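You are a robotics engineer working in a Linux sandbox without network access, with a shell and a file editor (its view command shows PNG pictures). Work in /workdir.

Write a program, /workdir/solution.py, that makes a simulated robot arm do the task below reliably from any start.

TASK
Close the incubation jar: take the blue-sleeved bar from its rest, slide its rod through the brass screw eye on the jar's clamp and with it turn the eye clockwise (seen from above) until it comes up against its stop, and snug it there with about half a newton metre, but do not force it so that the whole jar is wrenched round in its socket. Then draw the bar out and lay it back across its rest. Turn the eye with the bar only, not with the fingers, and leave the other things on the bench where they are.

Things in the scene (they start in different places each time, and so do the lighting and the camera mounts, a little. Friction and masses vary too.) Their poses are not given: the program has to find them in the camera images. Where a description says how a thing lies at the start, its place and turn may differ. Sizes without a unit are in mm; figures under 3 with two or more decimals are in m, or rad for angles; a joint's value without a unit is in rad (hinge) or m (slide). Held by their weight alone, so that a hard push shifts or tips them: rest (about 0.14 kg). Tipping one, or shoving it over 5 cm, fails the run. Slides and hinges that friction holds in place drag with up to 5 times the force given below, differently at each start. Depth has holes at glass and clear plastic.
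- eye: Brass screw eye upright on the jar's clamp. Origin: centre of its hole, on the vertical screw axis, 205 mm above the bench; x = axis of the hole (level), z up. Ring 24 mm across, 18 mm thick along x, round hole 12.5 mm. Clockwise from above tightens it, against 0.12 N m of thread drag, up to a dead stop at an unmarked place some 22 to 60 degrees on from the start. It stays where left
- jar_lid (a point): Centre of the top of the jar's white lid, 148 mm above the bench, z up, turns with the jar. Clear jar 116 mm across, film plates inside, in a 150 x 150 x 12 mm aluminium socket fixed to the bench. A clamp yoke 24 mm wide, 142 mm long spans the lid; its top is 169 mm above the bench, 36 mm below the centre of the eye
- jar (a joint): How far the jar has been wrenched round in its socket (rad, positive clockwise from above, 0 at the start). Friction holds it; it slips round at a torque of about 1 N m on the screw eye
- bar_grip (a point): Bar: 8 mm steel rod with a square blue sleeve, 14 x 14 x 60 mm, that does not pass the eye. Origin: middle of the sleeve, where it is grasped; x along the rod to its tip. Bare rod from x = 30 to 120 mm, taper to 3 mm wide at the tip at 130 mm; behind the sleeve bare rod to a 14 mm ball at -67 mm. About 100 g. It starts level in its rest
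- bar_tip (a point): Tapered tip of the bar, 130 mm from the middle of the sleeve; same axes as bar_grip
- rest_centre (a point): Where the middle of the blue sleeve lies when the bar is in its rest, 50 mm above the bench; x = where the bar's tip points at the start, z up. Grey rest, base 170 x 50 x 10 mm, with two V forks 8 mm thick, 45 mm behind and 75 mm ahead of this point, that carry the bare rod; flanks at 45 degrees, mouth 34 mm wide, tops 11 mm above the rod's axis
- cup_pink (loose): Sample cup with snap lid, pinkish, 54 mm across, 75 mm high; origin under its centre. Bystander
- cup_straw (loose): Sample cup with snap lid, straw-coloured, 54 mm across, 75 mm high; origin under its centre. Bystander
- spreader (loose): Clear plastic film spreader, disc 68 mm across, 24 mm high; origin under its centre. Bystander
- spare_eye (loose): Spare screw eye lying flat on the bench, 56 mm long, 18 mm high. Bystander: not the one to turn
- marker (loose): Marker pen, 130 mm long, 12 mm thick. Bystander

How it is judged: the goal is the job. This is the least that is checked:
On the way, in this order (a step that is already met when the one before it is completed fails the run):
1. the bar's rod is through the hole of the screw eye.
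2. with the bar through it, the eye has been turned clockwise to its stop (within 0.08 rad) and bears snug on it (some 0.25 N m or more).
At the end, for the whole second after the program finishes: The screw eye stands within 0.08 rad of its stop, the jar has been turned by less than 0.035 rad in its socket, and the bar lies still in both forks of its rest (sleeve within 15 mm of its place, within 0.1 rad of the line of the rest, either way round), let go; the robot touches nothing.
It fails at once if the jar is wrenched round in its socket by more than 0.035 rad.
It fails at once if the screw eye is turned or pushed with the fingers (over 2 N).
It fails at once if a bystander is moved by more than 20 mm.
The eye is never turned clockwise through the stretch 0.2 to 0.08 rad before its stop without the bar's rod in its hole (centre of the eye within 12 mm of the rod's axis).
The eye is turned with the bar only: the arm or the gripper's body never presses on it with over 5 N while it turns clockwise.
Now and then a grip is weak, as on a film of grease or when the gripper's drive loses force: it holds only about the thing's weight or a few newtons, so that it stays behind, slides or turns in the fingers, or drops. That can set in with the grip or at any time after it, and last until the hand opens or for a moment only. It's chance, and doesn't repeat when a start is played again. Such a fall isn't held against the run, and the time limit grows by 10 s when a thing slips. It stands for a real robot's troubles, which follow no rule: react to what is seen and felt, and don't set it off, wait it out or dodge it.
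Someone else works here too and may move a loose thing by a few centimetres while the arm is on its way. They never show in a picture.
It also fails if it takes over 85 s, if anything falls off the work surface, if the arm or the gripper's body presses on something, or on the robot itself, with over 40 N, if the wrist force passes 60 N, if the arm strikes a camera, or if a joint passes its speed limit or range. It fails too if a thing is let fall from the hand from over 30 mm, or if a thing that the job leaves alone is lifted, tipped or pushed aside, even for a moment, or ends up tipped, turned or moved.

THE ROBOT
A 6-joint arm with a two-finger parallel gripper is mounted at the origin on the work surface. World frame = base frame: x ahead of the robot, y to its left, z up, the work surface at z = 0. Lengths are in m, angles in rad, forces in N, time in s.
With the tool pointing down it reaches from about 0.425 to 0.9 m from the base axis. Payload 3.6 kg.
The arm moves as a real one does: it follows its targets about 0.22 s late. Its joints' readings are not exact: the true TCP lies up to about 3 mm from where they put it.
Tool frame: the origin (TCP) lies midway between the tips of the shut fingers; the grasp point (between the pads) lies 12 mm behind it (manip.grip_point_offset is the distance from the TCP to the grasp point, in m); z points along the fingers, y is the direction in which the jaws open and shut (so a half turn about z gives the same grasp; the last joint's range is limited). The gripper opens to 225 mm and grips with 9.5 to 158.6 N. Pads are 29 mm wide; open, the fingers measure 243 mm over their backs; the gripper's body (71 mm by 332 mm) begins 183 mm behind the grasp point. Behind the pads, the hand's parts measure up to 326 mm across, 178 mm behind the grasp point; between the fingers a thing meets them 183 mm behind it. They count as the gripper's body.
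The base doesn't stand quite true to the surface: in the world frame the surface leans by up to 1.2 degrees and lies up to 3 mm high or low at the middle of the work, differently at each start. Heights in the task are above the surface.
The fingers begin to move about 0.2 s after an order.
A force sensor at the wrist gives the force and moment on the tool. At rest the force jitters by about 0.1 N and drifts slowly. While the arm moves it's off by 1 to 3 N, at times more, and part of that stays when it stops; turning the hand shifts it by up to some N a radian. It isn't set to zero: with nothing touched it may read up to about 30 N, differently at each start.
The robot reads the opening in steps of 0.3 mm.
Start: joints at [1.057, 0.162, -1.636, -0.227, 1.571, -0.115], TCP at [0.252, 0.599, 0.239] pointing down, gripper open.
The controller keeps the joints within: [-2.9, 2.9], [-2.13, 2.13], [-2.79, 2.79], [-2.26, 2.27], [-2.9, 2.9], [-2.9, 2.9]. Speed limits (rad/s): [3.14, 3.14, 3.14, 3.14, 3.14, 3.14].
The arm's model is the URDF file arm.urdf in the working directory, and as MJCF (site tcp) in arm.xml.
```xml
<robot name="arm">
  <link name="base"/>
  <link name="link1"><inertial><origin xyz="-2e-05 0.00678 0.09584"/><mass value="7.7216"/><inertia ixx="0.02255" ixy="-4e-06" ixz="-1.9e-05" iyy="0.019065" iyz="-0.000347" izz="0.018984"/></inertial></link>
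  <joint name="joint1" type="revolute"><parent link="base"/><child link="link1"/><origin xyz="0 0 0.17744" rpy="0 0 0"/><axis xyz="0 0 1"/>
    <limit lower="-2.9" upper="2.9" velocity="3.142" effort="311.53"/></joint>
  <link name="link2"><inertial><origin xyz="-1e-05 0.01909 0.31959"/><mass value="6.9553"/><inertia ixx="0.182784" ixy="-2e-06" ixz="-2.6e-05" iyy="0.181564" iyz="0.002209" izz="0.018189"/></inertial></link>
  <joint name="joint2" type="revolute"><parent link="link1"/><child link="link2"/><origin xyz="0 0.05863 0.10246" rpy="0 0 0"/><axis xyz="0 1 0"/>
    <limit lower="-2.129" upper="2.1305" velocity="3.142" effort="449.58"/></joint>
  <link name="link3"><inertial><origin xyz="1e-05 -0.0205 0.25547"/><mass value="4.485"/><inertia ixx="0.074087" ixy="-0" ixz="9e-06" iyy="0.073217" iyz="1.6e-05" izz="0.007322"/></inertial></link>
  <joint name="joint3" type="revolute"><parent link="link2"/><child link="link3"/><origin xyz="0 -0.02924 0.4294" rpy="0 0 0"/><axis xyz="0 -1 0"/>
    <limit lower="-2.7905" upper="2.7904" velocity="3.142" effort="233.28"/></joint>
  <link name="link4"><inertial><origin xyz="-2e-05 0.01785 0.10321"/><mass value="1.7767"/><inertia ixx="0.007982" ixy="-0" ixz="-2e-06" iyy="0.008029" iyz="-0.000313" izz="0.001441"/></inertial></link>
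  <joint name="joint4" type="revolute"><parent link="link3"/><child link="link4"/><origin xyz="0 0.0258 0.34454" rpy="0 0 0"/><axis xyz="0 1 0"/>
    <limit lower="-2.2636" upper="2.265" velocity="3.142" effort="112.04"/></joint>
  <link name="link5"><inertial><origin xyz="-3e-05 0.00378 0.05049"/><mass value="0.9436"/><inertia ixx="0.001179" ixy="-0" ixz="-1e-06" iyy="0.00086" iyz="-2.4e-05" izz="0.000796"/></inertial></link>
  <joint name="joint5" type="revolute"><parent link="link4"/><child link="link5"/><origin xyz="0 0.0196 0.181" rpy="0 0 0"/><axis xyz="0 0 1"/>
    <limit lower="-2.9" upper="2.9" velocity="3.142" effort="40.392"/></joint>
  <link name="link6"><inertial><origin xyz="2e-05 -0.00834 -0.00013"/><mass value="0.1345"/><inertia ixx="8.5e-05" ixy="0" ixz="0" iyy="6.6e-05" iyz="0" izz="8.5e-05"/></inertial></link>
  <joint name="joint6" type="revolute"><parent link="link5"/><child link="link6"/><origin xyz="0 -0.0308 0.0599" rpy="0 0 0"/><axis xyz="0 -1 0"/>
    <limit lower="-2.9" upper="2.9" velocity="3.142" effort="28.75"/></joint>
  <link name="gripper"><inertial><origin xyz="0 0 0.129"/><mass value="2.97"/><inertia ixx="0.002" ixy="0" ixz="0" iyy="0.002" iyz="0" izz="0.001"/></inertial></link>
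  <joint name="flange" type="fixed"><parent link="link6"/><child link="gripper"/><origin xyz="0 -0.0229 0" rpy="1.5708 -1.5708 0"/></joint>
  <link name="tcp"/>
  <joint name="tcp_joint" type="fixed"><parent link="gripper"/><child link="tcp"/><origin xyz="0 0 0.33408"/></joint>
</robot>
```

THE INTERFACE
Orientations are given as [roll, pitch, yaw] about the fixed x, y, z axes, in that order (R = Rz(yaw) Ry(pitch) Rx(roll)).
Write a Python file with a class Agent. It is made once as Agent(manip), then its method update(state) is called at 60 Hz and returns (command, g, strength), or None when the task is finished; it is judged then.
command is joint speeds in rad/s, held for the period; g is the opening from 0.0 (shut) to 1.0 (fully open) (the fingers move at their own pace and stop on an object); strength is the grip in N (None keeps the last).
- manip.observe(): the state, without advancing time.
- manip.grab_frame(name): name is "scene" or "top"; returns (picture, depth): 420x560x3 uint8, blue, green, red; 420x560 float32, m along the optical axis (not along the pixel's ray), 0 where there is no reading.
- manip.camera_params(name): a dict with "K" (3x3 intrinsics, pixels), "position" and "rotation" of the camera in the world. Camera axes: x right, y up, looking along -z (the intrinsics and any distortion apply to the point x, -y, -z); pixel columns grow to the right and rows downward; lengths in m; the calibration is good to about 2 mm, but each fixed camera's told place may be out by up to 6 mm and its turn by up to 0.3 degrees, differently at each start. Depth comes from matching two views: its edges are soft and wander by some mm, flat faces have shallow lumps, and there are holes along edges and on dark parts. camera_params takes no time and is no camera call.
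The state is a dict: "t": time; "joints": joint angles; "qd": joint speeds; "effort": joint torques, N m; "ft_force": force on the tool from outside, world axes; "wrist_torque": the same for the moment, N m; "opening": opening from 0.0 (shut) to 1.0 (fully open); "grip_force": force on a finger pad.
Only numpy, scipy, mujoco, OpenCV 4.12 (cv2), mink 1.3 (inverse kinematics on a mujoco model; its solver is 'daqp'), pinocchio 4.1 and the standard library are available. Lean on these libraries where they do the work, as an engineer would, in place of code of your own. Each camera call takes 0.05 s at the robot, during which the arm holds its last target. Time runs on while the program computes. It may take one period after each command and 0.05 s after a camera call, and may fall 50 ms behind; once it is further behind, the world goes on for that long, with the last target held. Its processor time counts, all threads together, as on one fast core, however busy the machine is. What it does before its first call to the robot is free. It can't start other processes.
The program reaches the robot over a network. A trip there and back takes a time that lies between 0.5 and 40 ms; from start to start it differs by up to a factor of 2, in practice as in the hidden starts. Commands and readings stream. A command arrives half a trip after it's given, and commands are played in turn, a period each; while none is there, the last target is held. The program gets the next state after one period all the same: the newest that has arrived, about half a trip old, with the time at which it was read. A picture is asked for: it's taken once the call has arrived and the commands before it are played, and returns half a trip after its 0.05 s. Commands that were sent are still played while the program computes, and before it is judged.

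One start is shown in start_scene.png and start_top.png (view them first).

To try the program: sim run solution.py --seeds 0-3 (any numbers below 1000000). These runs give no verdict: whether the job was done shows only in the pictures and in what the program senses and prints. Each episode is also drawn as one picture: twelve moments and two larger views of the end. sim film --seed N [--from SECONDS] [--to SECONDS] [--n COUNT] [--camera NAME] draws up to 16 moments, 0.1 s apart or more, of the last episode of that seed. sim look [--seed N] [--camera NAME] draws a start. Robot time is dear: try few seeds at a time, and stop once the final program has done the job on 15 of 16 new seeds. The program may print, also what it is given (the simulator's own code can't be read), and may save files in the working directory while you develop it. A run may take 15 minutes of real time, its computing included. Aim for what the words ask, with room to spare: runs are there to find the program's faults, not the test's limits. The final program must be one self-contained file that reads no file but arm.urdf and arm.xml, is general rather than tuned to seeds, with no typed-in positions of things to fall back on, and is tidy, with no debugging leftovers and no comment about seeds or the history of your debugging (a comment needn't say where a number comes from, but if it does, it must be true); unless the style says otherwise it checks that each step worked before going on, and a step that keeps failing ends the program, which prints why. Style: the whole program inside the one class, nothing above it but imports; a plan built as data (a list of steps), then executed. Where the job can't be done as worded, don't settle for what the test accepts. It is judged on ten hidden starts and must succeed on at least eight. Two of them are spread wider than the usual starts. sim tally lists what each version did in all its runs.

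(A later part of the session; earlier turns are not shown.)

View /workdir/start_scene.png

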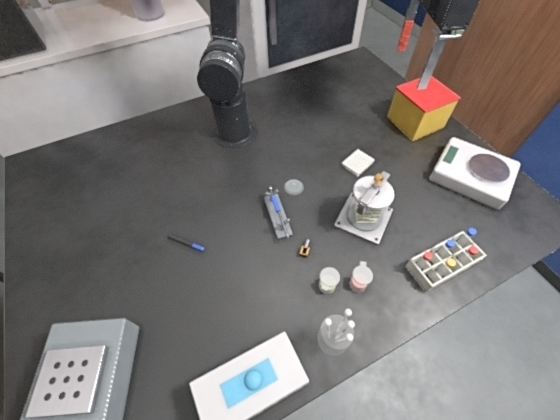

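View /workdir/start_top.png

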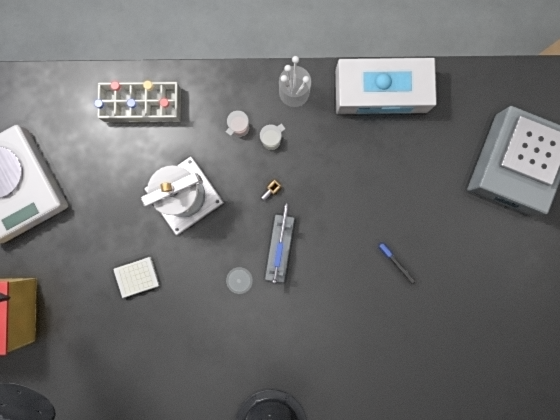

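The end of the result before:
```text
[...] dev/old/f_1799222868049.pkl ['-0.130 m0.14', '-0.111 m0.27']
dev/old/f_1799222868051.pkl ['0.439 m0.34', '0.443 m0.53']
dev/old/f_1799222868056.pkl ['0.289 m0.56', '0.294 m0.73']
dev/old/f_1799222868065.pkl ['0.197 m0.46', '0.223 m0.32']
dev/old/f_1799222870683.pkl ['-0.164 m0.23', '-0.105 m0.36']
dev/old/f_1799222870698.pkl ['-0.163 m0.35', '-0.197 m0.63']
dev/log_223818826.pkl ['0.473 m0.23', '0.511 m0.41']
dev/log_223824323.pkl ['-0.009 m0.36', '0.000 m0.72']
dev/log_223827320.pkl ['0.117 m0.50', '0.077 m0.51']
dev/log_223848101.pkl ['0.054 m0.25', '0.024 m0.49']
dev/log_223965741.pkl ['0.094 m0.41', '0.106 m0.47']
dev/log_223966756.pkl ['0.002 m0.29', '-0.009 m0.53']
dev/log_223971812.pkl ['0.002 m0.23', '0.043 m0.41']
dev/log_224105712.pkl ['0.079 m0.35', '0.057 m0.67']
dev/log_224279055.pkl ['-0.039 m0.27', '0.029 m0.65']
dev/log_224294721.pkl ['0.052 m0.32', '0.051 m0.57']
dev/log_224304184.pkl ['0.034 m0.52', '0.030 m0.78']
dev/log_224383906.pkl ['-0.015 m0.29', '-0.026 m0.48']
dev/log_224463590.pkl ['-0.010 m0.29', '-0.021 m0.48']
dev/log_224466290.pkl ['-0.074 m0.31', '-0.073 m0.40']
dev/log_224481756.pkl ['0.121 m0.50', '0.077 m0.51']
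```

```bash
cd /workdir; wc -l solution.py; awk 'length>120{print FILENAME":"FNR}' solution.py; sed -n 1,520p solution.py
```

```bash
cd /workdir; sed -n 520,790p solution.py
```

```text
1112 solution.py
solution.py:995
from collections import Counter, deque
from types import SimpleNamespace

import cv2
import mink
import mujoco
import numpy as np
from scipy.ndimage import map_coordinates
from scipy.optimize import minimize
from scipy.spatial import cKDTree
from scipy.spatial.transform import Rotation


class Agent:
    """Tightens the jar's screw eye with the bar, then lays the bar back in its rest.

    The cameras place things to a few millimetres, touching the ring with the rod places its hole,
    and the wrist moments give the torque on the eye. Steps are generators that yield once a period.

    A pose is [x, y, z, heading, pitch], pitch positive with the front end up. The hand's pose is
    that of the TCP, fingers down at zero pitch; the bar's is that of the middle of its sleeve.
    """

    class Failure(Exception):
        """A step did not do what it should."""

    class Obstacle(Failure):
        """A move met a force that it should not have."""

    class Slip(Failure):
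        """The bar has moved in the fingers, or has left them."""

    # Robot
    DT = 1 / 60
    LEAD = 0.12                # s of the arm's lag that is cancelled by commanding ahead
    STICTION = np.array([1.5, 2.5, 3.3, 3.0, 1.5, 2.5]) * 1e-3  # rad of target that frees each joint
    STICTION_TIME = 0.2        # s in which the arm's own controller takes that over
    JOINT_SPEED = 2.5
    WRIST_RANGE = 2.8
    SENSOR_TO_TCP = 0.334
    JAW_TRAVEL = 0.225
    PAD_HALF_WIDTH = 0.0145
    BODY_HALF_SIZE = (0.036, 0.166)
    BODY_ABOVE_TCP = 0.190
    GRIP_FORCE = 110.0
    LIGHT_GRIP = 10.0
    CAMERAS = ("top", "scene")
    UP = np.array([0.0, 0.0, 1.0])
    UNSURE = 0.3               # evidence for the rod at a place that is hidden

    # Things
    EYE_HEIGHT = 0.205
    RING_RADIUS = 0.012
    RING_HALF_LENGTH = 0.009
    YOKE_BELOW_EYE = 0.036
    ROD_RADIUS = 0.004
    SLEEVE_WIDTH = 0.014
    BAR_TIP = 0.130
    BAR_TAIL = -0.074
    BALL_FROM = -0.060
    REST_HEIGHT = 0.050
    LEAST_TURN = 0.38          # rad from the eye's start to its stop
    LONGEST_TURN = 1.3         # rad the bar may have to swing, play included
    THREAD_DRAG = 0.12
    PLAY = 0.22                # rad the rod swings to either side before it bears on the hole

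    # Choices
    GRASP_AT = 0.010           # along the bar, towards its centre of mass
    GRASP_DEPTH = 0.015        # the bar's axis above the fingertips
    TOUCH_AT = 0.105           # along the bar: where the rod feels for the ring
    TURN_AT = 0.080            # along the bar: where the eye sits while it is turned
    TRAVEL_HEIGHT = 0.255
    SNUG_TORQUE = 0.5
    SNUG_OVER_DRAG = 0.36
    TORQUE_LIMIT = 0.92

    def __init__(self, manip):
        self.manip = manip
        model = mujoco.MjModel.from_xml_path("arm.xml")
        self.ik = mink.Configuration(model)
        self.scratch = mink.Configuration(model)
        self.ik_task = mink.FrameTask("tcp", "site", position_cost=1.0, orientation_cost=1.0)
        self.state = None
        self.wrenches = deque(maxlen=10)
        self.zero = np.zeros(6)
        self.drift_fit = None      # how the force sensor's zero shifts with the hand's heading
        self.target = None         # pose asked of the hand
        self.sent = None           # joint target that the commands add up to
        self.going = np.zeros(6)  # way each joint is going, from -1 to 1
        self.taken_over = np.zeros(6)
        self.nudge = np.zeros(6)
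        self.jaws, self.strength = self.JAW_TRAVEL, self.GRIP_FORCE

        self.cameras = {name: self._camera(name) for name in self.CAMERAS}
        self.bench = np.zeros(3)   # z = bench @ [x, y, 1]
        self.registered = False
        self.overview = self.clutter = None
        self.bar = self.rest = self.eye = None
        self.eye_heading = self.eye_start = None
        self.in_hand = np.zeros(3)  # the sleeve's middle ahead of and above the TCP, and its pitch
        self.holding = self.threaded = self.snug = False
        self.gap = None            # between the jaws while they hold the bar
        self.drag = self.THREAD_DRAG

        self.plan = self._build_plan()
        self.script = self._execute()

    def update(self, state):
        self.state = state
        self.wrenches.append(np.r_[state["ft_force"], state["wrist_torque"]] - self._drift())
        if self.target is None:
            self.sent = np.array(state["joints"])
            self.ik.update(self.sent)
            self.target = self._hand()
        try:
            next(self.script)
        except StopIteration:
            return None
        return self._joint_speeds(), self.jaws / self.JAW_TRAVEL, self.strength

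    # ------------------------------------------------------------------ the plan

    def _build_plan(self):
        """Each step: what it does, when it is still needed, and where to go on after it fails."""
        def step(name, action, resume, needed=lambda: True):
            return SimpleNamespace(name=name, action=action, resume=resume, needed=needed, tries=4)

        def outside():
            return not (self.threaded or self.snug)

        return [
            step("survey", self._survey, "survey"),
            step("calibrate", self._calibrate_sensor, "calibrate"),
            step("pick", self._pick, "pick", lambda: not self.holding),
            step("feel", self._feel_for_eye, "pick", outside),
            step("thread", self._thread, "pick", outside),
            step("turn", self._turn, "pick", lambda: not self.snug),
            step("withdraw", self._withdraw, "pick", lambda: self.threaded),
            step("lay", self._lay_in_rest, "pick"),
            step("inspect", self._inspect, "pick"),
        ]

    def _execute(self):
        names = [step.name for step in self.plan]
        failures = Counter()
        index = 0
        while index < len(self.plan):
            step = self.plan[index]
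            try:
                if step.needed():
                    yield from step.action()
                index += 1
            except self.Failure as failure:
                failures[step.name] += 1
                self._say(f"{step.name} failed: {failure}")
                give_up = failures[step.name] >= step.tries
                yield from self._recover(let_go=give_up or isinstance(failure, self.Slip))
                if give_up:
                    self._say(f"giving up: {step.name} failed {step.tries} times, last because {failure}")
                    return
                index = names.index(step.resume)
        self._say("done: the eye is snug and the bar is back in its rest")

    def _say(self, text):
        print(f"[{self.state['t']:5.1f} s] {text}")

    # ------------------------------------------------------------------ the steps

    def _survey(self):
        """Find the bench, the bar and the eye, and bring the two cameras into agreement."""
        self.jaws = 0.056
        yield
        views = [self._look(name, 3) for name in self.CAMERAS]
        self._level_cameras(views)
        bars = [self._see_bar(view) for view in views]
        if bars[0] is None and bars[1] is None:
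            raise self.Failure("the bar is not to be seen")
        self.bar = bars[1] if bars[0] is None else bars[0]
        if bars[1] is not None and np.linalg.norm(bars[1][:2] - self.bar[:2]) < 0.03:
            half = (bars[1] - self.bar)[:2] / 2
            self.cameras["top"].position[:2] += half
            self.cameras["scene"].position[:2] -= half
            self.bar[:2] += half
        self.overview = views[0]
        self.rest = self.bar.copy()
        self.eye, self.eye_heading = self._see_eye(views[0])
        self.eye_start = self.eye_heading
        self._say(f"bar at {self.bar[:4].round(3)}, eye at {self.eye.round(3)}, hole {self.eye_heading:.2f} rad")

    def _calibrate_sensor(self):
        """Swing the empty hand through the headings of the turn, to learn the force sensor's drift."""
        first, last = self.eye_heading, self.eye_heading - self.LONGEST_TURN
        above = np.r_[self._viewpoint(self.bar)[:2], self.TRAVEL_HEIGHT, first, 0.0]
        yield from self._travel(above)
        yield from self._wait(0.25)
        headings, wrenches = [], []
        for _ in self._move(np.r_[above[:3], self._within_wrist_range(last, above), 0.0]):
            yield
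            headings.append(self._hand()[3])
            wrenches.append(self.wrenches[-1])
        design = np.c_[np.sin(headings), np.cos(headings), np.ones(len(headings))]
        weights = np.linalg.lstsq(design, wrenches, rcond=None)[0]
        scatter = np.std(design @ weights - wrenches, axis=0)[5]
        if scatter > 0.04:
            raise self.Failure(f"the torque reading scatters by {scatter:.2f} N m")
        self.drift_fit = (min(headings), max(headings), weights)
        self.wrenches.clear()
        yield from self._wait(0.1)

    def _pick(self):
        """Grasp the bar: in its rest, hanging in the eye, or wherever it fell."""
        yield from self._go_to_bar()
        bar = self.bar
        eye_along, *off_axis = self._axes(bar) @ (self.eye - bar[:3])
        self.threaded = 0.0 < eye_along < self.BAR_TIP and np.linalg.norm(off_axis) < 0.015
        in_rest = self._lies_in_rest(bar, reach=0.09, turn=0.6)
        if in_rest:
            self.rest = bar.copy()
            along, depth, self.jaws = self.GRASP_AT, self.GRASP_DEPTH, 0.046
        elif self.threaded:
            along, depth, self.jaws = min(self.GRASP_AT, eye_along - 0.05), 0.010, 0.040
        else:
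            along, depth, self.jaws = self._clearest_place(bar), 0.011, 0.028

        grasp = self._grasp_pose(bar, along, depth)
        over = self._shifted(grasp, up=depth + 0.014)
        yield from self._travel(np.r_[over[:2], max(self.target[2], over[2]), over[3:]])
        yield from self._move(over, speed=0.2 if in_rest else 0.08, limit=8.0)
        if in_rest:
            yield from self._move(grasp, speed=0.06, limit=6.0)
        elif (yield from self._touch(-self.UP, over[2] - grasp[2])) is not None:
            yield from self._move(self._shifted(self.target, up=0.0015), limit=25.0)
        by_sleeve = abs(along) < 0.025
        self.strength = self.GRIP_FORCE if in_rest else self.GRIP_FORCE / 3
        yield from self._close(self.SLEEVE_WIDTH if by_sleeve or along < self.BALL_FROM else 2 * self.ROD_RADIUS)
        hand = self._hand()
        offset = self._axes(hand) @ (bar[:3] - hand[:3])
        self.in_hand = np.array([offset[0], offset[2], bar[4] - hand[4]])
        self.bar = None

        if in_rest:
            yield from self._move(self._shifted(self.target, up=0.065), speed=0.15)
            yield from self._check_bar_in_hand()
        elif self.threaded:
            self.strength = self.GRIP_FORCE
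            yield from self._level_in_eye()
        else:
            yield from self._move(self._shifted(self.target, up=0.007), speed=0.012, limit=25.0)
            self.strength = self.GRIP_FORCE
            if not by_sleeve:
                yield from self._move(self._shifted(self.target, up=0.08))
                yield from self._travel(self._over_rest())
                yield from self._seat_bar()
                raise self.Failure("there was no room to grasp the sleeve, so the bar was moved to its rest")

    def _feel_for_eye(self):
        """Touch the ring with the rod from above, the left and the right, to place its hole."""
        reach = self.RING_RADIUS + self.ROD_RADIUS
        clear = reach + 0.008

        def beside(left, up):
            return self._shifted(self._rod_at(self.eye, self.TOUCH_AT, self.eye_heading), left=left, up=up)

        yield from self._travel(beside(0.0, 0.04))
        yield from self._check_bar_in_hand()
        if (yield from self._lower_onto(beside(0.0, clear), 3.0)):
            raise self.Slip("the rod hangs lower than it should")
        contact = yield from self._touch(-self.UP, 0.016)
        if contact is None:
            raise self.Slip("the rod does not bear on top of the ring")
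        rise = self._rod_point(contact, self.TOUCH_AT)[2] - reach - self.eye[2]
        self.eye = self.eye + rise * self.UP
        yield from self._move(beside(0.0, clear))

        left = self._axes(self.target)[1]
        shifts = []
        for side in (1, -1):
            if shifts:
                yield from self._move(beside(-side * clear, clear))
            yield from self._move(beside(side * clear, clear), limit=8.0)
            yield from self._move(beside(side * clear, 0.0), speed=0.08, limit=8.0)
            contact = yield from self._touch(-side * left, 0.022)
            if contact is None:
                raise self.Failure("the rod did not meet the side of the ring")
            gap = (self._rod_point(contact, self.TOUCH_AT) - self.eye) @ left - side * reach
            shifts.append(gap / (len(shifts) + 1))
            self.eye = self.eye + shifts[-1] * left
        width = 2 * (self.RING_RADIUS - shifts[1])
        yield from self._move(beside(-clear, 0.0))
        if not 0.021 < width < 0.031:
            raise self.Failure(f"what the rod touched is {width * 1e3:.0f} mm wide, not the ring")
        self._say(f"ring felt {width * 1e3:.1f} mm wide, {sum(shifts) * 1e3:.1f} mm left of "
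                  f"and {rise * 1e3:.1f} mm above where it was expected")

    def _thread(self):
        """Slide the rod into the hole, giving way sideways to what it meets."""
        along = self.BAR_TIP + self.RING_HALF_LENGTH + 0.012
        start = self._rod_at(self.eye, along, self.eye_heading)
        yield from self._move(self._shifted(self.target, ahead=self.TOUCH_AT - along), limit=8.0)
        yield from self._move(start, speed=0.08, limit=8.0)
        yield from self._tare()
        while along > self.TURN_AT:
            self.threaded = along < self.BAR_TIP + 0.005
            along -= (0.016 if along > self.BAR_TIP - 0.012 else 0.03) * self.DT
            load = yield from self._follow_eye(along, self.eye_heading)
            if load.ahead < -7.0:
                raise self.Failure(f"the rod is blocked with its tip {(self.BAR_TIP - along) * 1e3:.0f} mm "
                                   "past the middle of the eye")
        yield from self._check_bar_in_hand()
        self._say("the rod is through the eye")

    def _turn(self):
        """Turn clockwise until the torque climbs above the thread's steady drag, then snug the eye."""
        heading = self.target[3]
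        trail = []                 # (heading, torque)
        while not self.snug:
            speed = 0.14 if self.drag < 0.3 else 0.08
            heading -= speed * self.DT
            load = yield from self._follow_eye(self.TURN_AT, heading)
            self.eye_heading = min(self.eye_heading, heading + self.PLAY)
            trail.append((heading, load.torque))
            lately = [torque for passed, torque in trail if 0.04 < passed - heading < 0.16]
            if len(lately) > 45 and min(lately) > 0.06 and np.ptp(np.percentile(lately, [5, 95])) < 0.05:
                self.drag = np.median(lately)
            swung = self.eye_start - heading
            if swung > self.LONGEST_TURN + 0.3:
                raise self.Failure("the bar turns on without coming to a stop")
            if load.torque > self.TORQUE_LIMIT:
                raise self.Failure("the eye is jammed")
            if swung > self.LEAST_TURN + self.PLAY / 2 and load.torque > self.drag + 0.13:
                heading = yield from self._snug(heading)

    def _snug(self, heading):
        """Creep up to the snugging torque and see whether the eye bears it. Returns the heading reached."""
        wanted = min(max(self.SNUG_TORQUE, self.drag + self.SNUG_OVER_DRAG), self.TORQUE_LIMIT - 0.05)
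        start, held = heading, deque(maxlen=30)
        for _ in range(round(5.0 / self.DT)):
            load = yield from self._follow_eye(self.TURN_AT, heading)
            held.append(load.torque)
            short = wanted + 0.015 - held[-1]
            if not -0.1 < short < 0.0:    # a slight excess is left: reversing the joints jars the rod
                heading -= np.clip(0.25 * short, -0.04, 0.04) * self.DT
            if start - heading > 0.09:
                break
            if len(held) == held.maxlen and min(held) > wanted - 0.03:
                self.eye_heading = heading + self.PLAY + 0.04
                self.snug = True
                self._say(f"snug at {np.mean(held):.2f} N m, against a thread drag of {self.drag:.2f} N m")
                break
        return heading

    def _withdraw(self):
        """Swing back to the middle of the play and draw the rod out."""
        heading = self.target[3]
        along = self._eye_along_bar()
        speed = 0.0
        while abs(self.eye_heading - heading) > 1e-6:
            speed = min(speed + 0.25 * self.DT, np.interp(abs(self._load().left), [2.0, 8.0], [0.25, 0.02]))
            heading += np.clip(self.eye_heading - heading, -speed * self.DT, speed * self.DT)
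            yield from self._follow_eye(along, heading)
        speed = 0.0
        while along < self.BAR_TIP + self.RING_HALF_LENGTH + 0.026:
            speed = min(speed + 0.05 * self.DT, 0.07)
            along += speed * self.DT
            yield from self._follow_eye(along, heading)
        yield from self._check_bar_in_hand()
        self.threaded = False

    def _lay_in_rest(self):
        """Carry the bar back to its rest and leave it there."""
        yield from self._travel(self._over_rest())
        slid = yield from self._check_bar_in_hand()
        if abs(slid) > 0.006:
            self.in_hand[0] += slid
        yield from self._seat_bar()

    def _inspect(self):
        """Step back and see that the bar lies in the forks."""
        yield from self._go_to_bar()
        if not self._lies_in_rest(self.bar, reach=0.012, turn=0.08):
            raise self.Failure("the bar does not lie in the forks")

    # ------------------------------------------------------------------ getting the bar back

    def _recover(self, let_go):
        """Get clear of the eye. After a slip, also put the bar down, so that it is gripped afresh."""
        for _ in range(3):
            try:
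                yield from self._let_jaws_settle()
                self.holding = self.holding and self.gap > 0.005
                if self.holding and let_go:
                    yield from self._put_down()
                elif self.holding and self.threaded:
                    yield from self._withdraw()
                elif self.holding:
                    yield from self._move(self._shifted(self.target, up=0.03), speed=0.1, limit=25.0)
                elif self.eye is not None:
                    yield from self._release()
                return
            except self.Failure as failure:
                self._say(f"while recovering: {failure}")
                let_go = let_go or isinstance(failure, self.Slip)

    def _put_down(self):
        """Leave a badly held bar hanging in the eye, in its rest, or on a clear part of the bench."""
        if not self.threaded:
            yield from self._move(self._shifted(self.target, up=0.015), limit=25.0)
            yield from self._wait(0.2)
        seen = self._see_bar_in_hand(self._look("scene", 3))
        if seen is not None:
            self.in_hand = seen
        if self.threaded:
            along = self._eye_along_bar()
            if along < self.BAR_TIP - 0.012:
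                hanging = self._rod_at(self.eye, along, self.target[3], pitch=self.PLAY)
                yield from self._lower_onto(hanging, 4.0)
                self.bar = self._bar_for(self.target)
                yield from self._release()
                return
            yield from self._move(self._shifted(self.target, ahead=-0.04), speed=0.05, limit=25.0)
            self.threaded = False
        if abs(self.in_hand[2]) < 0.42 and self._is_feasible(self._hand_for(self.rest)):
            yield from self._travel(self._over_rest(), dangling=self.BAR_TIP * abs(self.in_hand[2]))
            yield from self._seat_bar()
        else:
            yield from self._lay_on_bench()

    def _lay_on_bench(self):
        """Stand a dangling bar's low end on the bench, and swing the hand down about that end."""
        tilt = self.in_hand[2]
        end = self.BAR_TIP if tilt < 0 else self.BAR_TAIL
        lying = self._clear_spot()
        foot = lying[:3] + end * self._axes(lying)[0]

        def standing(pitch):
            self.in_hand[2] = pitch
            return self._rod_at(foot, end, lying[3], pitch)

        yield from self._travel(self._shifted(standing(tilt), up=0.02), dangling=abs(end * np.sin(tilt)))
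        self.strength = self.LIGHT_GRIP
        yield from self._move(standing(tilt), speed=0.05, limit=20.0)
        for pitch in np.linspace(tilt, 0.0, 100):
            self.target = standing(pitch)
            self.target[2] = max(self.target[2], lying[2] - 0.002)
            yield
        self.bar = lying
        yield from self._release()

    def _search_for_bar(self):
        """Look for the bar from here, then with the arm drawn to the nearer side and to the other."""
        side = np.copysign(0.9, self.target[1])
        for bearing in (None, side, -side):
            if bearing is not None:
                yield from self._travel(np.array([0.45 * np.cos(bearing), 0.45 * np.sin(bearing), 0.3, bearing, 0.0]))
            yield from self._wait(0.2)
            for name in self.CAMERAS:
                view = self._look(name, 2)
                self.bar = self._see_bar(view)
                if self.bar is not None:
                    self._note_clutter(view)
                    self._say(f"bar found at {self.bar.round(3)}")
                    return
        raise self.Failure("the bar is not to be seen")

    def _go_to_bar(self):
        """Go to where the bar should be and look again, since it may have moved meanwhile."""
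        searched = False
        while True:
            if self.bar is None:
                yield from self._search_for_bar()
                searched = True
            yield from self._travel(self._viewpoint(self.bar))
            yield from self._wait(0.3)
            view = self._look("scene", 2)
            if not self.registered:
                self._register_cameras(view)
            seen = self._see_bar(view)
            if seen is None and searched:
                return
            if seen is not None and np.all(np.abs(seen - self.bar) < [0.005, 0.005, 0.005, 0.05, 0.05]):
                seen = (seen + self.bar) / 2
            self.bar = seen
            if seen is not None:
                self._note_clutter(view)
                return

    def _level_in_eye(self):
        """Bring a bar that was grasped hanging in the eye back to its working place."""
        yield from self._tare()
        bar = self._bar_for(self.target)
        along = self._eye_along_bar()
        self.eye = self._rod_point(self.target, along)
        for share in np.linspace(0.0, 1.0, 90):
            yield from self._follow_eye(along + share * (self.TURN_AT - along),
                                        bar[3] + share * (self.eye_heading - bar[3]), (1 - share) * bar[4])
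        yield from self._tare()

    # ------------------------------------------------------------------ poses

    @staticmethod
    def _axes(pose):
        """Rows: ahead, left and up of a pose."""
        return Rotation.from_euler("ZY", [pose[3], -pose[4]]).as_matrix().T

    @staticmethod
    def _unwound(heading, point):
        """The same heading, within half a turn of the direction from the base to the point."""
        bearing = np.arctan2(point[1], point[0])
        return bearing + (heading - bearing + np.pi) % (2 * np.pi) - np.pi

    @staticmethod
    def _shifted(pose, ahead=0.0, left=0.0, up=0.0):
        c, s = np.cos(pose[3]), np.sin(pose[3])
        return pose + [ahead * c - left * s, ahead * s + left * c, up, 0.0, 0.0]

    def _height(self, points):
        return points[..., 2] - points[..., :2] @ self.bench[:2] - self.bench[2]

    def _slope(self, heading):
        return self.bench[0] * np.cos(heading) + self.bench[1] * np.sin(heading)
```

```text
        return self.bench[0] * np.cos(heading) + self.bench[1] * np.sin(heading)

    def _hand(self):
        """The hand's pose by the joint readings."""
        self.scratch.update(self.state["joints"])
        tcp = self.scratch.get_transform_frame_to_world("tcp", "site").as_matrix()
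        heading = self._unwound(np.arctan2(tcp[1, 0], tcp[0, 0]), tcp[:3, 3])
        return np.r_[tcp[:3, 3], heading, np.arcsin(tcp[2, 0])]

    def _bar_for(self, hand):
        ahead, _, up = self._axes(hand)
        return hand + np.r_[self.in_hand[0] * ahead + self.in_hand[1] * up, 0.0, self.in_hand[2]]

    def _hand_for(self, bar):
        hand = bar - [0.0, 0.0, 0.0, 0.0, self.in_hand[2]]
        return hand + bar - self._bar_for(hand)

    def _rod_point(self, hand, along):
        bar = self._bar_for(hand)
        return bar[:3] + along * self._axes(bar)[0]

    def _eye_along_bar(self):
        bar = self._bar_for(self.target)
        return (self.eye - bar[:3]) @ self._axes(bar)[0]

    def _rod_at(self, point, along, heading, pitch=None):
        """The hand's pose that puts a given place along the bar at the point; level unless pitched."""
        bar = np.r_[point, heading, self._slope(heading) if pitch is None else pitch]
        bar[:3] -= along * self._axes(bar)[0]
        return self._hand_for(bar)

    def _grasp_pose(self, bar, along, depth):
        """Fingers over a place along the bar; less deep or leaning if the eye or the reach calls for it."""
        heading = self._within_wrist_range(bar[3], bar)
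        pitch = bar[4] if abs(bar[4]) < 0.35 else 0.0
        leans = (0.0, 0.15, -0.15, 0.3, -0.3, 0.4, -0.4)
        for lean, deep in [(0.0, depth)] + [(lean, min(depth, 0.009)) for lean in leans]:
            grasp = np.r_[bar[:3] + along * self._axes(bar)[0], heading, pitch + lean]
            grasp[:3] -= deep * self._axes(grasp)[2]
            if self._is_feasible(grasp):
                return grasp
        raise self.Failure("the bar lies where the hand cannot get at it")

    def _is_feasible(self, hand):
        """Whether the arm can take this pose, with the gripper's body clear of the eye."""
        eye = self._axes(hand) @ (self.eye + self.RING_RADIUS * self.UP - hand[:3])
        if eye[2] > self.BODY_ABOVE_TCP - 0.007 and np.all(np.abs(eye[:2]) - self.BODY_HALF_SIZE < 0.02):
            return False
        self.scratch.update(self.ik.q)
        for _ in range(25):
            self.scratch.integrate_inplace(self._solve(self.scratch, hand), self.DT / 2)
        return np.linalg.norm(self.ik_task.compute_error(self.scratch)) < 1e-3 and abs(self.scratch.q[2]) < 2.75

    def _over_rest(self):
        return self._shifted(self._hand_for(self.rest), up=0.065)

    def _viewpoint(self, bar):
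        """A pose near the bar in which the scene camera sees both the bar and the fingers."""
        towards = self.cameras["scene"].position[:2] - bar[:2]
        point = bar[:3] + np.r_[-0.055 * towards / np.linalg.norm(towards), 0.07]
        if np.linalg.norm(point[:2] - self.eye[:2]) < 0.11:
            point[2] = self.TRAVEL_HEIGHT
        heading = bar[3]
        aspect = heading - np.arctan2(towards[1], towards[0])
        if not self.registered and abs(aspect) < 0.5:    # two faces of each finger must show
            heading += np.copysign(0.5, aspect) - aspect
        return np.r_[point, self._within_wrist_range(heading, point), 0.0]

    def _within_wrist_range(self, heading, point):
        bearing = np.arctan2(point[1], point[0])
        return np.clip(heading, bearing - self.WRIST_RANGE, bearing + self.WRIST_RANGE)

    def _lies_in_rest(self, bar, reach, turn):
        return (np.linalg.norm(bar[:2] - self.rest[:2]) < reach and abs(bar[3] - self.rest[3]) < turn
                and abs(self._height(bar) - self.REST_HEIGHT) < 0.006 and abs(bar[4]) < 0.08)

    # ------------------------------------------------------------------ moving and feeling

    def _solve(self, configuration, hand):
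        """Joint speeds that bring a configuration to the hand's pose in one period."""
        ahead, left, up = self._axes(hand)
        rotation = mink.SO3.from_matrix(np.column_stack([ahead, -left, -up]))
        self.ik_task.set_target(mink.SE3.from_rotation_and_translation(rotation, hand[:3]))
        return mink.solve_ik(configuration, [self.ik_task], self.DT, "daqp", damping=1e-6)

    def _joint_speeds(self):
        """Follow the target, commanding ahead of the lag and nudging joints that reverse."""
        speeds = np.clip(self._solve(self.ik, self.target), -self.JOINT_SPEED, self.JOINT_SPEED)
        self.ik.integrate_inplace(speeds, self.DT)
        self.going = np.clip(self.going + speeds * self.DT / 2e-4, -1.0, 1.0)
        self.taken_over += (self.going - self.taken_over) * self.DT / self.STICTION_TIME
        nudge = self.STICTION * (self.going - self.taken_over)
        nudge_rate = (nudge - self.nudge) / self.DT
        self.nudge = nudge
        command = (self.ik.q + nudge + self.LEAD * (speeds + nudge_rate) - self.sent) / self.DT
        command *= self.JOINT_SPEED / max(np.abs(command).max(), self.JOINT_SPEED)
        self.sent = self.sent + command * self.DT
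        return command

    def _tick(self):
        """One period, with an eye on the grip."""
        yield
        gap = self._jaw_gap()
        if self.holding and not min(self.gap, self.SLEEVE_WIDTH) - 0.002 < gap < self.gap + 0.0015:
            raise self.Slip(f"the jaws stand {gap * 1e3:.1f} mm apart")

    def _wait(self, seconds):
        for _ in range(round(seconds / self.DT)):
            yield from self._tick()

    def _drift(self):
        if self.drift_fit is None:
            return 0.0
        least, most, weights = self.drift_fit
        heading = np.clip(self._hand()[3], least, most)
        return np.array([np.sin(heading), np.cos(heading), 1.0]) @ weights

    def _wrench(self, samples=3):
        return np.mean(list(self.wrenches)[-samples:], axis=0)

    def _tare(self):
        yield from self._wait(0.35)
        self.zero = self._wrench(8)

    def _load(self):
        """What bears on the rod. The sideways force comes from the moments, which are the quieter signal."""
        force, moment = np.split(self._wrench() - self.zero, 2)
        ahead, left, _ = self._axes(self._bar_for(self.target))
        lever = self.eye - self.target[:3] - self.SENSOR_TO_TCP * self._axes(self.target)[2]
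        sideways = moment @ ahead / (np.cross(ahead, lever) @ left)
        torque = moment[2] - sideways * np.cross(lever, left)[2]
        return SimpleNamespace(ahead=force @ ahead, left=sideways, up=force[2], torque=torque, twist=moment[2])

    def _move(self, goal, speed=0.5, limit=15.0):
        """A smooth straight move that fails if the force changes by more than the limit."""
        start, before = self.target.copy(), self._wrench(6)
        distance = np.linalg.norm(goal[:3] - start[:3])
        angle = max(abs(goal[3] - start[3]), 2 * abs(goal[4] - start[4]))
        duration = max(0.3, 1.57 * distance / speed, 2.1 * np.sqrt(distance), 1.1 * angle, 0.9 * np.sqrt(angle))
        for phase in np.linspace(0.0, np.pi, round(duration / self.DT) + 1)[1:]:
            self.target = start + (goal - start) * (1 - np.cos(phase)) / 2
            yield from self._tick()
            if np.linalg.norm((self._wrench() - before)[:3]) > limit:
                self.target = self._hand()
                raise self.Obstacle("something is in the way")
        if np.linalg.norm(self._hand()[:3] - goal[:3]) > 0.03:
            raise self.Failure("the arm cannot reach there")

    def _travel(self, goal, dangling=0.0):
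        """Go to a pose; up and over the top of everything, unless it is close by."""
        height = max(self.TRAVEL_HEIGHT + dangling, goal[2])
        if np.linalg.norm(goal[:2] - self.target[:2]) > 0.09 or self.holding and abs(goal[3] - self.target[3]) > 0.3:
            if self.target[2] < height - 0.01:
                yield from self._move(np.r_[self.target[:2], height, self.target[3:]])
            yield from self._move(np.r_[goal[:2], height, goal[3:]])
        if not np.allclose(goal, self.target):
            yield from self._move(goal)

    def _touch(self, direction, distance):
        """Creep along until something is felt. Returns the hand's pose at the contact, or None."""
        yield from self._tare()
        step = np.r_[np.multiply(direction, 0.011 * self.DT), 0.0, 0.0]
        poses = deque([self._hand()], maxlen=3)
        for _ in range(round(distance / np.linalg.norm(step))):
            self.target = self.target + step
            yield from self._tick()
            poses.append(self._hand())
            load = self._load()
            if load.up > 2.2 or abs(load.twist) > 0.06 or np.hypot(load.ahead, load.left) > 4.0:
                self.target = self.target + step * ((poses[0] - self.target) @ step) / (step @ step)
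                return poses[0]
        return None

    def _lower_onto(self, goal, force):
        """Move gently towards a pose, but stop on whatever is met. Tells whether something was."""
        try:
            yield from self._move(goal, speed=0.04, limit=force)
        except self.Obstacle:
            return True
        return False

    def _seat_bar(self):
        """From over the rest, find it afresh, lower the bar until the forks carry it, and let go."""
        self.rest = self._see_rest(self._look("scene", 2))
        seated = self._hand_for(self.rest)
        yield from self._move(self._shifted(seated, up=0.025), limit=10.0)
        if not (yield from self._lower_onto(self._shifted(seated, up=0.007), 4.0)):
            yield from self._touch(-self.UP, 0.015)
        self.bar = self.rest.copy()
        yield from self._release()

    def _follow_eye(self, along, heading, pitch=None):
        """One period with the rod in the eye, shifting the eye's assumed place to ease the rod."""
        self.target = self._rod_at(self.eye, along, heading, pitch)
        yield from self._tick()
        load = self._load()
        push = np.array([load.left, load.up])
        give = np.clip([5e-4, 3e-4] * (push - np.clip(push, [-0.5, -2.0], [0.5, 2.0])), -0.006, 0.006) * self.DT
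        self.eye = self.eye + give[0] * self._axes(self.target)[1] + give[1] * self.UP
        if np.linalg.norm([load.ahead, load.left, load.up]) > 30.0:
            self.target = self._hand()
            raise self.Failure("the rod binds in the eye")
        return load

    def _close(self, width):
        self.jaws = 0.0
        yield from self._wait(0.3)
        yield from self._let_jaws_settle()
        if not width - 0.002 < self.gap < 1.45 * width:    # a square may lie corner up
            raise self.Failure(f"the jaws closed to {self.gap * 1e3:.1f} mm, not on the bar")
        self.holding = True

    def _let_jaws_settle(self):
        gaps = deque(maxlen=14)
        for _ in range(round(1.5 / self.DT)):
            yield
            gaps.append(self._jaw_gap())
            if len(gaps) == gaps.maxlen and np.ptp(gaps) < 0.0004:
                break
        self.gap = gaps[-1]

    def _jaw_gap(self):
        return self.state["opening"] * self.JAW_TRAVEL

    def _release(self):
        self.holding = False
        self.jaws, self.strength = 0.032, self.GRIP_FORCE
        yield from self._wait(0.6)
        if self._jaw_gap() < self.jaws - 0.006:
            raise self.Failure("the jaws did not open")
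        yield from self._move(self._shifted(self.target, up=0.035), speed=0.15, limit=25.0)

    def _check_bar_in_hand(self):
        """Raise the alarm if two looks running show the bar out of its place. Returns how far it slid."""
        yield from self._wait(0.25)
        for frames in (2, 4):
            seen = self._see_bar_in_hand(self._look("scene", frames))
            if seen is None:
                complaint = "the rod is not to be seen in the hand"
                continue
            slid, sank, turned = seen - self.in_hand
            level = abs(turned) < 0.15 and abs(sank + 0.1 * turned) < 0.016
            if abs(slid) < 0.017 and (level or self.threaded and abs(turned) < self.PLAY):
                return slid
            complaint = f"the bar has slid {slid * 1e3:.0f} mm and turned {turned:.2f} rad in the fingers"
        raise self.Slip(complaint)

    # ------------------------------------------------------------------ cameras

    def _camera(self, name):
        told = self.manip.camera_params(name)
        return SimpleNamespace(K=np.array(told["K"]), position=np.array(told["position"], float),
                               rotation=Rotation.from_euler("xyz", told["rotation"]).as_matrix())

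    def _look(self, name, count):
        """Several frames averaged; depth is NaN where none of them has a reading."""
        pictures, depths = zip(*(self.manip.grab_frame(name) for _ in range(count)))
        readings = np.count_nonzero(depths, axis=0)
        depth = np.where(readings > 0, np.sum(depths, axis=0) / np.maximum(readings, 1), np.nan)
        nearest = np.fmin.reduce(np.where(np.array(depths) > 0, depths, np.nan), axis=0)
        return SimpleNamespace(camera=self.cameras[name], depth=depth, nearest=nearest,
                               picture=np.mean(pictures, axis=0, dtype=np.float32))

    @staticmethod
    def _rays(camera, u, v):
        K = camera.K
        local = np.stack([(u - K[0, 2]) / K[0, 0], (K[1, 2] - v) / K[1, 1], -np.ones(np.shape(u))], axis=-1)
        return local @ camera.rotation.T

    @staticmethod
    def _project(camera, points):
```

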